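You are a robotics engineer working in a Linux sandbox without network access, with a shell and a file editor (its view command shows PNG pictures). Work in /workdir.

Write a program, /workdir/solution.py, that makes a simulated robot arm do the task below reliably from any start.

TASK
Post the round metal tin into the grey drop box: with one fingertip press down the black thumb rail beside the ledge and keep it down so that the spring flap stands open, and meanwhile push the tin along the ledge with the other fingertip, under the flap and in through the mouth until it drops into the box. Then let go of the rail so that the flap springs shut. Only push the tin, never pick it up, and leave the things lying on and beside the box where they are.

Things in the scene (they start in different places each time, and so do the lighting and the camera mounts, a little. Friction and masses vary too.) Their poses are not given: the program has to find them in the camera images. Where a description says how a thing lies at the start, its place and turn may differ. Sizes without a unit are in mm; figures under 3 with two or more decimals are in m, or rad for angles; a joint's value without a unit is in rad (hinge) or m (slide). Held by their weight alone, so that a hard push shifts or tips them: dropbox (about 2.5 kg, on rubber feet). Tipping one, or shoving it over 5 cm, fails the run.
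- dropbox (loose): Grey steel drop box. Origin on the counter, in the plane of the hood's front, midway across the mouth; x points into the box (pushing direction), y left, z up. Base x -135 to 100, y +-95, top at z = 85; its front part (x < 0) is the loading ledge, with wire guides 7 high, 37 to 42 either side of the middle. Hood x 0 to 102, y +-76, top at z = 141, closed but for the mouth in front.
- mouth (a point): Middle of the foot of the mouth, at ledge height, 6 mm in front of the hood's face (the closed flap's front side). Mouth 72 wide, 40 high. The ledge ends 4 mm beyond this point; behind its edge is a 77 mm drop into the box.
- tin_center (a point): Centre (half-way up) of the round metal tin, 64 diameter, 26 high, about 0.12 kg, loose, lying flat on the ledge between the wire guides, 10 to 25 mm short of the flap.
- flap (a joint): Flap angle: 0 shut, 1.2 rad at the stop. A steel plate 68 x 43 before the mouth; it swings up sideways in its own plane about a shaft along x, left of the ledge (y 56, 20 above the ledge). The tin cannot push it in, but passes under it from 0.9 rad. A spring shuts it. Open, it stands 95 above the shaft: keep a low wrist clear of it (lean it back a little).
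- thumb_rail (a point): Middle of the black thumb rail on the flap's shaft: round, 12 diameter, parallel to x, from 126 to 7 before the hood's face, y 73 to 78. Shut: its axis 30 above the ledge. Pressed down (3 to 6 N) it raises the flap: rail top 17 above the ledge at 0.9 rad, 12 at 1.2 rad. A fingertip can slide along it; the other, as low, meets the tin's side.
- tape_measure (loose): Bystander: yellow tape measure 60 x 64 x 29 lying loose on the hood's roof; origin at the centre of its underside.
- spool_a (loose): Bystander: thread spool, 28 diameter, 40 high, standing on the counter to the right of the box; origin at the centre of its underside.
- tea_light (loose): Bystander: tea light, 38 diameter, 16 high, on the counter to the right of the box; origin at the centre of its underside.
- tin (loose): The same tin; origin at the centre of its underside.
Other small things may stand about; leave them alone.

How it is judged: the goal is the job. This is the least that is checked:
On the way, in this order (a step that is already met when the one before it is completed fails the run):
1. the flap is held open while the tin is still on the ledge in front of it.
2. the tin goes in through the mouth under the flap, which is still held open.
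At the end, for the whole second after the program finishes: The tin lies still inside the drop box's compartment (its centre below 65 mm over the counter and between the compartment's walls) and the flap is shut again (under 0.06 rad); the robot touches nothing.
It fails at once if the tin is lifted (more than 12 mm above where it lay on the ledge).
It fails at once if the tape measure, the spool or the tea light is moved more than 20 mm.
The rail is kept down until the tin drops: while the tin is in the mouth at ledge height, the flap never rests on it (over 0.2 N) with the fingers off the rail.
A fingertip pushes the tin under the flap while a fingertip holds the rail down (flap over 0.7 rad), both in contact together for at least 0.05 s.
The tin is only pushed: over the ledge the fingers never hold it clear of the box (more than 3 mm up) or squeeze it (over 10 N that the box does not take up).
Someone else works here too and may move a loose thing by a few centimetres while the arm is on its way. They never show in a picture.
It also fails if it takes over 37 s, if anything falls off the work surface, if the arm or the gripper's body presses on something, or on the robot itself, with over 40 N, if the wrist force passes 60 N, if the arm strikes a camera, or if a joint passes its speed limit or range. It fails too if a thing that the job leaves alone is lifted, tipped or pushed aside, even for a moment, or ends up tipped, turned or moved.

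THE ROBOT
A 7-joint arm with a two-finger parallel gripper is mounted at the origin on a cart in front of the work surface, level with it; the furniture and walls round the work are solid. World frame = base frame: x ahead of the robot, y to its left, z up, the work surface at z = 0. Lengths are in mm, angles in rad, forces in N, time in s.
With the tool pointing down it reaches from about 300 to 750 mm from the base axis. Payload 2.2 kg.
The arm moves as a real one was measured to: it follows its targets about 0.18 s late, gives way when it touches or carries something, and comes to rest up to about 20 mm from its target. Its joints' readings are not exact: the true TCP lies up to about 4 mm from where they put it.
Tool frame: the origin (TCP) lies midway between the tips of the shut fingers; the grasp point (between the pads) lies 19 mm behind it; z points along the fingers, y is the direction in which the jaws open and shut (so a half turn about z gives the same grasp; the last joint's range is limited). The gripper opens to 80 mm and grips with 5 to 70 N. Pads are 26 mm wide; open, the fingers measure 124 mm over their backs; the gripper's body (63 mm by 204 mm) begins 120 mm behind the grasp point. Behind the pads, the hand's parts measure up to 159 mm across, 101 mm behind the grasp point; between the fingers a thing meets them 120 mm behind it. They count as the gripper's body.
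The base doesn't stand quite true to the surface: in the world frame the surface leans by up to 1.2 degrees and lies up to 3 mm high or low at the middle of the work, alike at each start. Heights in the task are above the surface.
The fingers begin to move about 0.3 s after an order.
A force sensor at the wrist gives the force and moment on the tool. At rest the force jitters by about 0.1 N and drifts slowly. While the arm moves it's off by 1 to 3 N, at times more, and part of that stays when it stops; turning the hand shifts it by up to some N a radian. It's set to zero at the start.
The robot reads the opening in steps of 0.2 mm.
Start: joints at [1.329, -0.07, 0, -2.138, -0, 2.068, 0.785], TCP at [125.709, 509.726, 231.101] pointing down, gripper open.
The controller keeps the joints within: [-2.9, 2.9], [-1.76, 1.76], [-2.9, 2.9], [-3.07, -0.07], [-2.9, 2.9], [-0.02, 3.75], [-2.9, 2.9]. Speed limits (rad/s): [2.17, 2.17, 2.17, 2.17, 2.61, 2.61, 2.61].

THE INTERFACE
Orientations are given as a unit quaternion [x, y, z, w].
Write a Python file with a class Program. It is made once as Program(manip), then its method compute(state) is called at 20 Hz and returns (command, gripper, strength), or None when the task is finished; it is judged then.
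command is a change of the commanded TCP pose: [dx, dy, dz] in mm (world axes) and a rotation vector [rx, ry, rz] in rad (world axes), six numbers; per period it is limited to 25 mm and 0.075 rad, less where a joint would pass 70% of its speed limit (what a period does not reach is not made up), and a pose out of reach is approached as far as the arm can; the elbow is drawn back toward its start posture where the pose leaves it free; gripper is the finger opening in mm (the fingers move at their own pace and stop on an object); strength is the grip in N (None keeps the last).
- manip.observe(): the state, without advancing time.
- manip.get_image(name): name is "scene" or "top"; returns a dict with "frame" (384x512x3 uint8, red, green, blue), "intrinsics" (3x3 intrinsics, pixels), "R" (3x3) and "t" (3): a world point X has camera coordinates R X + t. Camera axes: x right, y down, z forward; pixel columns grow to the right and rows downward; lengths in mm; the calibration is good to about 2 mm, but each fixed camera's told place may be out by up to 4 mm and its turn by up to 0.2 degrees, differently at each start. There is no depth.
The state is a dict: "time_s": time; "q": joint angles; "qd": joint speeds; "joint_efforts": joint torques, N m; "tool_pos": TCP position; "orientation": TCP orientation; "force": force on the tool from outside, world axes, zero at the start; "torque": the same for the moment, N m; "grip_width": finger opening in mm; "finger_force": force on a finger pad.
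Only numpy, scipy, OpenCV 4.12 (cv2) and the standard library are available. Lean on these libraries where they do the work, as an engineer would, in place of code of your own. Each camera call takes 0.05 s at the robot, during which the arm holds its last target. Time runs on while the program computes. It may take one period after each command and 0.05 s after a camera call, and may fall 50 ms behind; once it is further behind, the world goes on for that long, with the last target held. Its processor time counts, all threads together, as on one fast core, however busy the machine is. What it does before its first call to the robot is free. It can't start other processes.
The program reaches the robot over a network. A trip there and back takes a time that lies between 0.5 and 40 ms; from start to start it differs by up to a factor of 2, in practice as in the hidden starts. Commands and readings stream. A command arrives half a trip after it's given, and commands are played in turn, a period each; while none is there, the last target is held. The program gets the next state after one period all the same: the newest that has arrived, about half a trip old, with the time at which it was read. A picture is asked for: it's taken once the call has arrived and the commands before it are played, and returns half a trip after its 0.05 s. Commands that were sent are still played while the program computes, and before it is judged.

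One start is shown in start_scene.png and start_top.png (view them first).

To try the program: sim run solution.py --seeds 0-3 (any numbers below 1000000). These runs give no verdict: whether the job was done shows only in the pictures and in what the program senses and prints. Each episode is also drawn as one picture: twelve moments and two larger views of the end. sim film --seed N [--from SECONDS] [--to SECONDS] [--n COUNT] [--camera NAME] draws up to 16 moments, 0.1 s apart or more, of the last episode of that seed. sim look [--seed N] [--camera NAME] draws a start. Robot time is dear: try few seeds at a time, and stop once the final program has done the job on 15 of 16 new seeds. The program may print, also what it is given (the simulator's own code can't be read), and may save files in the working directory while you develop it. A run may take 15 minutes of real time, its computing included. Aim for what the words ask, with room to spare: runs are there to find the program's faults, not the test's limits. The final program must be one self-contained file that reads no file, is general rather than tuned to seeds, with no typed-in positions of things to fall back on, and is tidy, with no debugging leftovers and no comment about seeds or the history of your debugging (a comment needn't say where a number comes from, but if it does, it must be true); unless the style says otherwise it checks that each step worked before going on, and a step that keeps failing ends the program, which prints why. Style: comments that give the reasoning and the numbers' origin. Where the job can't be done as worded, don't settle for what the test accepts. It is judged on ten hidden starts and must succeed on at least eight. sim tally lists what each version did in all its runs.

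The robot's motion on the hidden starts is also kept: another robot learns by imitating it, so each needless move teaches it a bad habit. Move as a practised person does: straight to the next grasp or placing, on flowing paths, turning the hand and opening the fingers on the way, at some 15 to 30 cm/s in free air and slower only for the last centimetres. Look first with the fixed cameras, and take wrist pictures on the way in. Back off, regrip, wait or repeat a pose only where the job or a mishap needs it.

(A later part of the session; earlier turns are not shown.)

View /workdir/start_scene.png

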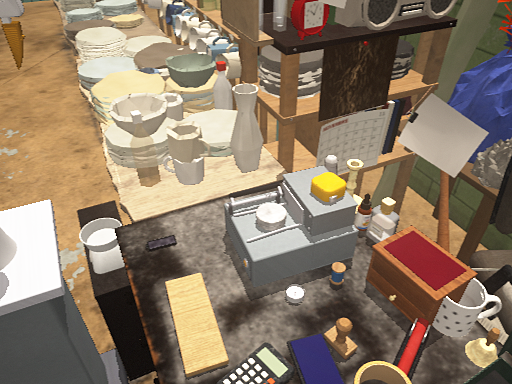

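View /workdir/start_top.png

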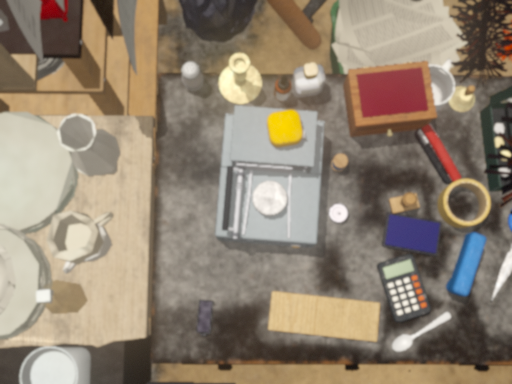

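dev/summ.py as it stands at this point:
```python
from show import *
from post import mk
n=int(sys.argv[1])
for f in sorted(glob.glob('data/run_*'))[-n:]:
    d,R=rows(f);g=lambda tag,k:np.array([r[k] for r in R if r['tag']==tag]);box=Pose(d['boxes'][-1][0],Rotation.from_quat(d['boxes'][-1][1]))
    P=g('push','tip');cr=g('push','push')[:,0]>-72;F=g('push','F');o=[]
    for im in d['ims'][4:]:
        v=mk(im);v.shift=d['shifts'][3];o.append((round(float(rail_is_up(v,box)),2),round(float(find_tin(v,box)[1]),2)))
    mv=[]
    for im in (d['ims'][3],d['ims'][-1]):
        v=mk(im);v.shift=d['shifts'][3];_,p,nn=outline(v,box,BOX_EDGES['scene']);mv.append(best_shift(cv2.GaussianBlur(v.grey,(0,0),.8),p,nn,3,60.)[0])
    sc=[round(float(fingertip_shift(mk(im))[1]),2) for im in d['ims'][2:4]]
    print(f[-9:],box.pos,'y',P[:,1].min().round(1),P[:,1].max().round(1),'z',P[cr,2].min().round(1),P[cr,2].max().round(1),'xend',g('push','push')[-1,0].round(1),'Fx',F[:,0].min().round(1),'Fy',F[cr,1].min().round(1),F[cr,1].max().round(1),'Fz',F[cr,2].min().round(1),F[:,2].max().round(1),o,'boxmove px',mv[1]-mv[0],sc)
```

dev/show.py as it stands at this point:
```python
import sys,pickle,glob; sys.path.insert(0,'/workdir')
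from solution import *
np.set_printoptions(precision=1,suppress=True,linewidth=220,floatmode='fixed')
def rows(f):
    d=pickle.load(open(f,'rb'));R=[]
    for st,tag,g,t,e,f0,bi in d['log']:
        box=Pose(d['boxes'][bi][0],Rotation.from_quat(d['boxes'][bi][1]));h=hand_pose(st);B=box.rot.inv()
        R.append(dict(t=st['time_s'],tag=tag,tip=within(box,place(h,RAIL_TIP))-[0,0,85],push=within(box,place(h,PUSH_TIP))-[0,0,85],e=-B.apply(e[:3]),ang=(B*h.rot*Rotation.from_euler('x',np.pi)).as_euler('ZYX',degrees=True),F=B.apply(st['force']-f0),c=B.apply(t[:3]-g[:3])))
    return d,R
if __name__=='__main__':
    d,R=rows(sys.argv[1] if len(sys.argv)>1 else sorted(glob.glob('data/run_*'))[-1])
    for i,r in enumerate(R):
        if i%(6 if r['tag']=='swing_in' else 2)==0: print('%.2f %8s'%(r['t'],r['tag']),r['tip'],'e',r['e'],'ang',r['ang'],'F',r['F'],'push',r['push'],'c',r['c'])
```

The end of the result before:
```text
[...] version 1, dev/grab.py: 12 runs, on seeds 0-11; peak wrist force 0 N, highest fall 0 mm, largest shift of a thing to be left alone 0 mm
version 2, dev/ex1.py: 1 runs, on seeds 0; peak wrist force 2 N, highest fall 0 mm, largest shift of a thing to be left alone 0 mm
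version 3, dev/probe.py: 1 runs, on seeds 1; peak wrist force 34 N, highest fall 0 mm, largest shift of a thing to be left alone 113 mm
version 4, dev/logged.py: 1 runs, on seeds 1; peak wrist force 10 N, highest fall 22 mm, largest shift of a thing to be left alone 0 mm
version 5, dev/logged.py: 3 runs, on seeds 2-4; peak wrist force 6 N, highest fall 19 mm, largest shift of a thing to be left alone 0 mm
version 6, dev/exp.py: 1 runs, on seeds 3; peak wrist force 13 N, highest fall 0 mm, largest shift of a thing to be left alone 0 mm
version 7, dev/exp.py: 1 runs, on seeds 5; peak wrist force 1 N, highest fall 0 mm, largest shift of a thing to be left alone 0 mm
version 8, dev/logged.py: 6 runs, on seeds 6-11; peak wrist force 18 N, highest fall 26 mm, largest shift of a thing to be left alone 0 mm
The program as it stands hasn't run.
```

```bash
cd /workdir && sed -n 272,358p solution.py; cat dev/sweep.py; cat dev/offsim.py; cat dev/seq.py
```

```bash
cd /workdir && python3 dev/summ.py 6; cat > dev/show1.py <<'E'
from show import *
d,R=rows(sys.argv[1])
for i,r in enumerate(R):
    if r['tag'] in('press','push','let_go'): print('%.2f %6s'%(r['t'],r['tag']),r['tip'],'e',r['e'],'ang',r['ang'],'F',r['F'],'push',r['push'],'c',r['c'])
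E
ls -la data/run_17992163*
```

```text
            rise = step_response(cv2.GaussianBlur(view.grey, (0, 0), 0.6),
                                 pixels[:, None] + offsets[:, None] * normals[:, None], normals)
            offset = offsets[rise.argmax(axis=1)]
            good = (rise.max(axis=1) > 6) & (abs(offset) < reach)
            seen = (pixels * normals).sum(axis=1) + offset
            matches.append((view, points[good], normals[good], seen[good], len(points)))
        params = least_squares(residuals, params, ftol=1e-3, max_nfev=12).x
    share = min(np.sum(abs(miss) < 1) / match[4] for miss, match in zip(misses(params), matches))
    for i, view in enumerate(views):
        view.shift = view.shift + params[6 + 2 * i:8 + 2 * i]
    return pose_of(params), share


def fingertip_shift(view):
    """Where the orange fingertips appear, in pixels from where the joint readings put them."""
    pixels, normals = [], []
    for side in (-1, 1):
        corners = np.array([(x, side * (view.opening / 2 + y), -back)
                            for back, thickness in FINGER_PROFILE for y in (0, thickness)
                            for x in (-PAD_HALF_WIDTH, PAD_HALF_WIDTH)])
        image = view.project(place(view.hand, corners))
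        hull = cv2.convexHull(image.astype(np.float32), returnPoints=False).ravel()
        for a, b in zip(hull, np.roll(hull, 1)):
            if max(corners[[a, b], 2]) == -FINGER_PROFILE[-1][0]:
                continue    # this side of the hull is only where the profile was cut off
            along = image[b] - image[a]
            length = np.linalg.norm(along)
            normal = np.array([-along[1], along[0]]) / length
            normal *= np.sign((image.mean(axis=0) - image[a]) @ normal)
            for distance in np.arange(0.5, length, 1.0):
                pixels.append(image[a] + along * distance / length)
                normals.append(normal)
    return best_shift(view.orange, np.array(pixels), np.array(normals), 9, 0.5)


def rail_is_up(view, box):
    """The share of the shut rail's outline, where no finger hides it, that shows an edge.

    In trial pictures this was above 0.85 with the flap shut and below 0.6 with it open.
    """
    _, pixels, normals = outline(view, box, rail_edges(view, box))
    free = sample(view.orange, (pixels - normals)[None])[0] < 0.45
    return best_shift(view.grey, pixels[free], normals[free], 1, 20.0)[1] if free.any() else 0.0


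def find_tin(view, box):
    """The tin's centre (x, y) on the ledge, and the share of its rim that shows an edge."""
    angles = np.linspace(0, 2 * np.pi, 48, endpoint=False)
    rim = np.c_[np.cos(angles), np.sin(angles)]
    xs, ys = np.arange(-150.0, 10.0), np.arange(-50.0, 51.0)
    plan = view.flatten(view.grey, box, grid(xs, ys), TIN_TOP_Z)
    centres = grid(np.arange(-110.0, -33.0), np.arange(-10.0, 11.0)).reshape(-1, 2)
    inner, outer = (sample(plan, (centres + radius * rim[:, None] - [xs[0], ys[0]])[..., ::-1])
                    for radius in (TIN_RADIUS - 2.5, TIN_RADIUS + 2.0))
    score = np.tanh((inner - outer) / 25).mean(axis=0)
    return centres[score.argmax()], score.max()


def jacobians(q):
    """Jacobians (m, rad) of the flange and of the TCP."""
    frame, axes, origins = np.eye(4), [], []
    for (a, d, twist), angle in zip(LINKS, q):
        ct, st, c, s = np.cos(twist), np.sin(twist), np.cos(angle), np.sin(angle)
        frame = frame @ [[c, -s, 0, a], [s * ct, c * ct, -st, -d * st],
                         [s * st, c * st, ct, d * ct], [0, 0, 0, 1]]
        axes.append(frame[:3, 2])
        origins.append(frame[:3, 3])
    axes, origins = np.array(axes), np.array(origins)
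    return [np.r_[np.cross(axes, origins[-1] + length * axes[-1] - origins).T, axes.T]
            for length in (FLANGE_LENGTH, TCP_LENGTH)]


def ease(duration, ramp):
    """Progress from 0 to 1, period by period, at a steady speed between two smooth ramps."""
    count = int(np.ceil(duration / DT))
    times = (np.arange(count) + 0.5) * DT
    speed = np.sin(np.pi / 2 * np.minimum(np.minimum(times, count * DT - times) / ramp, 1)) ** 2
    return np.cumsum(speed) / speed.sum()


class Servo:
    """Turns the poses that the hand should pass through into commands."""

    def __init__(self, hand, q):
        self.start_q = np.array(q)
        self.goal = self.target = hand
        self.recent = deque([hand] * 8, maxlen=8)
import sys; sys.path.insert(0,'dev')
from harness import *
from multiprocessing import Pool
def job(a):
    kw,seed,ey=a
    try: return episode(load_prog(**kw),seed,ey=ey)
    except Exception as e: return None
def sweep(kws,eys=(0,),n=4):
    with Pool(4) as P:
        for kw in kws:
          for ey in eys:
            R=P.map(job,[(kw,s,ey) for s in range(n)]);bad=sum(r is None or r['th']<.95 for r in R);R=[r for r in R if r and r['th']>=.95]
            if not R: print(kw,ey,'all bad');continue
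            A={k:np.array([r[k] for r in R]) for k in R[0]}
            print(kw,ey,'bad',bad,fmt({k:(np.array([v[:,0].min(),v[:,1].max()]) if v.ndim>1 else v.min() if k in('th','Fx') else v.max()) for k,v in A.items()}),flush=True)
if __name__=='__main__':
    sweep([{},dict(LINE_TRIM=.2),dict(LINE_TRIM=1),dict(LINE_T=1.0),dict(ZTRIM=.4,PRELOAD=4),dict(SIDE_SHARE=0),dict(SIDE_SHARE=.35),dict(TRIM_RATE=2.8),dict(PRESS_SPEED=22)])
    sweep([{}],(-5,-4,-3,-2,2,3,4,5))
import sys; sys.path.insert(0,'dev')
from arm import *
from id3 import ik2
X=np.load('data/arm2.npy')
class Sim:
    """identified arm + optional rail contact"""
    def __init__(s,box=None,lat=0.,scale=1.,fs=1.,seed=0,rail=(3.5,5),mu=.5):
        x=X.copy();s.Kq,s.Dq,s.f=x[:7]*scale,x[7:14]*scale,x[14:21]*fs;s.x=x;s.b=x[27:34]
        s.q=Q0.copy();s.v=np.zeros(7);s.qt=[Q0.copy()]*6;s.t=0;s.delay=x[25]+lat
        s.p,s.R,_=kin(Q0);s.box=box;s.F=np.zeros(3);s.rng=np.random.default_rng(seed);s.w=75;s.fb=.6;s.ph=s.rng.uniform(0,6,3);s.rail=rail;s.mu=mu;s.tipv=np.zeros(3)
    def state(s):
        p,R,J=kin(s.q)
        return dict(time_s=s.t,q=s.q.copy(),qd=s.v.copy(),tool_pos=p*1000+s.rng.normal(0,.03,3),orientation=Rot.from_matrix(R).as_quat(),force=s.F+s.rng.normal(0,.35,3)+s.fb*np.sin(s.t*2+s.ph),grip_width=s.w,torque=np.zeros(3))
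    def step(s,c):
        s.p=s.p+np.array(c[:3])/1000;s.R=Rot.from_rotvec(c[3:]).as_matrix()@s.R
        s.qt=s.qt[1:]+[ik2(s.qt[-1],s.p,s.R)];n=10;h=.05/n;x=s.x
        p,R,J,M,g,Jf=kin(s.q,True);M=M+x[26]*np.eye(7);q0=s.q.copy()
        K=np.diag(s.Kq)+Jf.T@(np.repeat(x[21:23],3)[:,None]*Jf);D=np.diag(s.Dq)+Jf.T@(np.repeat(x[23:25],3)[:,None]*Jf)
        r=-R[:,1]*s.w/2000;Jt=J[:3]+np.cross(J[3:].T,r).T
        for j in range(n):
            u=5+(j+.5)/n-1-s.delay/.05;i=int(np.floor(u));tq=s.qt[i]+(u-i)*(s.qt[i+1]-s.qt[i])
            F=np.zeros(3);N=0
            if s.box is not None:
                z=s.box.rot.inv().apply((p+r+Jt@(s.q-q0))*1000-s.box.pos)[2]-85
                if z<36: N=min(1,(36-z))*np.interp(z,[12,36],s.rail[::-1])+max(0,12-z)*15
                F[2]=N
            rhs=M@s.v+h*(K@(tq-s.q)+s.b+Jt.T@F);vv=s.v
            for it in range(4):
                cf=s.mu*N/np.sqrt(((Jt[:2]@vv)**2).sum()+.001**2)
                vv=np.linalg.solve(M+h*D+h*np.diag(s.f/np.sqrt(vv**2+.002**2))+h*cf*Jt[:2].T@Jt[:2],rhs)
            s.v=vv;s.q=s.q+h*vv;F[:2]=-cf*(Jt[:2]@vv)
        s.F=F;s.t+=.05
if __name__=='__main__':
    np.set_printoptions(precision=2,suppress=True,linewidth=200)
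    q=np.array([-.17,.14,-.05,-2.32,0,2.5,1]);p,R,J,M,g,Jf=kin(q,True)
    K=np.diag(X[:7])+Jf.T@(np.repeat(X[21:23],3)[:,None]*Jf)
    print(np.linalg.inv(J[:3]@np.linalg.inv(K)@J[:3].T)/1000);print(J@np.linalg.inv(K)*X[14:21]*1000);print(np.diag(K), np.linalg.inv(K)*X[14:21]*1000,sep='\n')
from post import *
d=pickle.load(open(sys.argv[1],'rb'));box=Pose(d['boxes'][1][0],Rotation.from_quat(d['boxes'][1][1]));o=[]
for im in d['ims'][2:]:
    v=mk(im);v.shift=d['shifts'][2 if v.name=='top' else 3];o.append(crop(v,box,5,48,(-50,20,105)))
while len(o)%4:o.append(o[0]*0)
cv2.imwrite(sys.argv[2],np.vstack([np.hstack(o[i:i+4]) for i in range(0,len(o),4)]))
```

```text
_2364.pkl [ 613.24 -241.33    1.21] y 69.5 72.7 z 8.8 11.3 xend -27.9 Fx -3.8 Fy -0.6 0.2 Fz 2.8 5.4 [(0.4, 0.96), (0.98, 0.47)] boxmove px [0.12 0.00] [0.38, 0.66]
_2368.pkl [ 616.45 -229.94    0.77] y 69.0 72.5 z 8.4 10.9 xend -28.2 Fx -3.5 Fy -0.8 0.6 Fz 3.3 5.4 [(0.34, 0.9), (1.0, 0.28)] boxmove px [0.12 0.12] [0.55, 0.63]
_2370.pkl [ 636.25 -164.41   -1.29] y 68.9 72.8 z 9.3 10.3 xend -27.6 Fx -6.3 Fy -0.8 0.8 Fz 4.4 9.3 [(0.2, 0.83), (1.0, 0.29)] boxmove px [ 0.00 -0.12] [0.52, 0.63]
_2369.pkl [ 618.79 -231.50    0.38] y 65.9 73.8 z 7.4 13.6 xend -31.6 Fx -14.2 Fy -7.3 1.2 Fz 2.9 10.2 [(0.28, 0.96), (0.52, 0.47), (0.77, 0.25), (0.23, 0.35), (0.26, 0.41), (1.0, 0.39)] boxmove px [0.00 0.00] [0.51, 0.71]
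_2398.pkl [ 611.64 -322.01    1.75] y 69.8 73.3 z 8.2 11.0 xend -29.2 Fx -6.2 Fy -0.7 0.2 Fz 4.1 8.2 [(0.23, 0.97), (0.96, 0.32)] boxmove px [0.00 0.00] [0.41, 0.6]
_2401.pkl [ 605.92 -230.93    0.28] y 69.0 77.3 z 4.5 10.3 xend -27.0 Fx -5.3 Fy -0.5 4.0 Fz 1.5 7.3 [(0.33, 0.9), (1.0, 0.31)] boxmove px [0.00 0.12] [0.53, 0.69]
-rw-r--r-- 1 agent agent 3708059 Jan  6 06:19 data/run_1799216346_2364.pkl
-rw-r--r-- 1 agent agent 3711453 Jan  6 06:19 data/run_1799216348_2368.pkl
-rw-r--r-- 1 agent agent 3707224 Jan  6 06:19 data/run_1799216352_2370.pkl
-rw-r--r-- 1 agent agent 6202294 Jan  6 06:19 data/run_1799216367_2369.pkl
-rw-r--r-- 1 agent agent 3715664 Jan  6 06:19 data/run_1799216368_2398.pkl
-rw-r--r-- 1 agent agent 3713997 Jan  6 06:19 data/run_1799216373_2401.pkl
```

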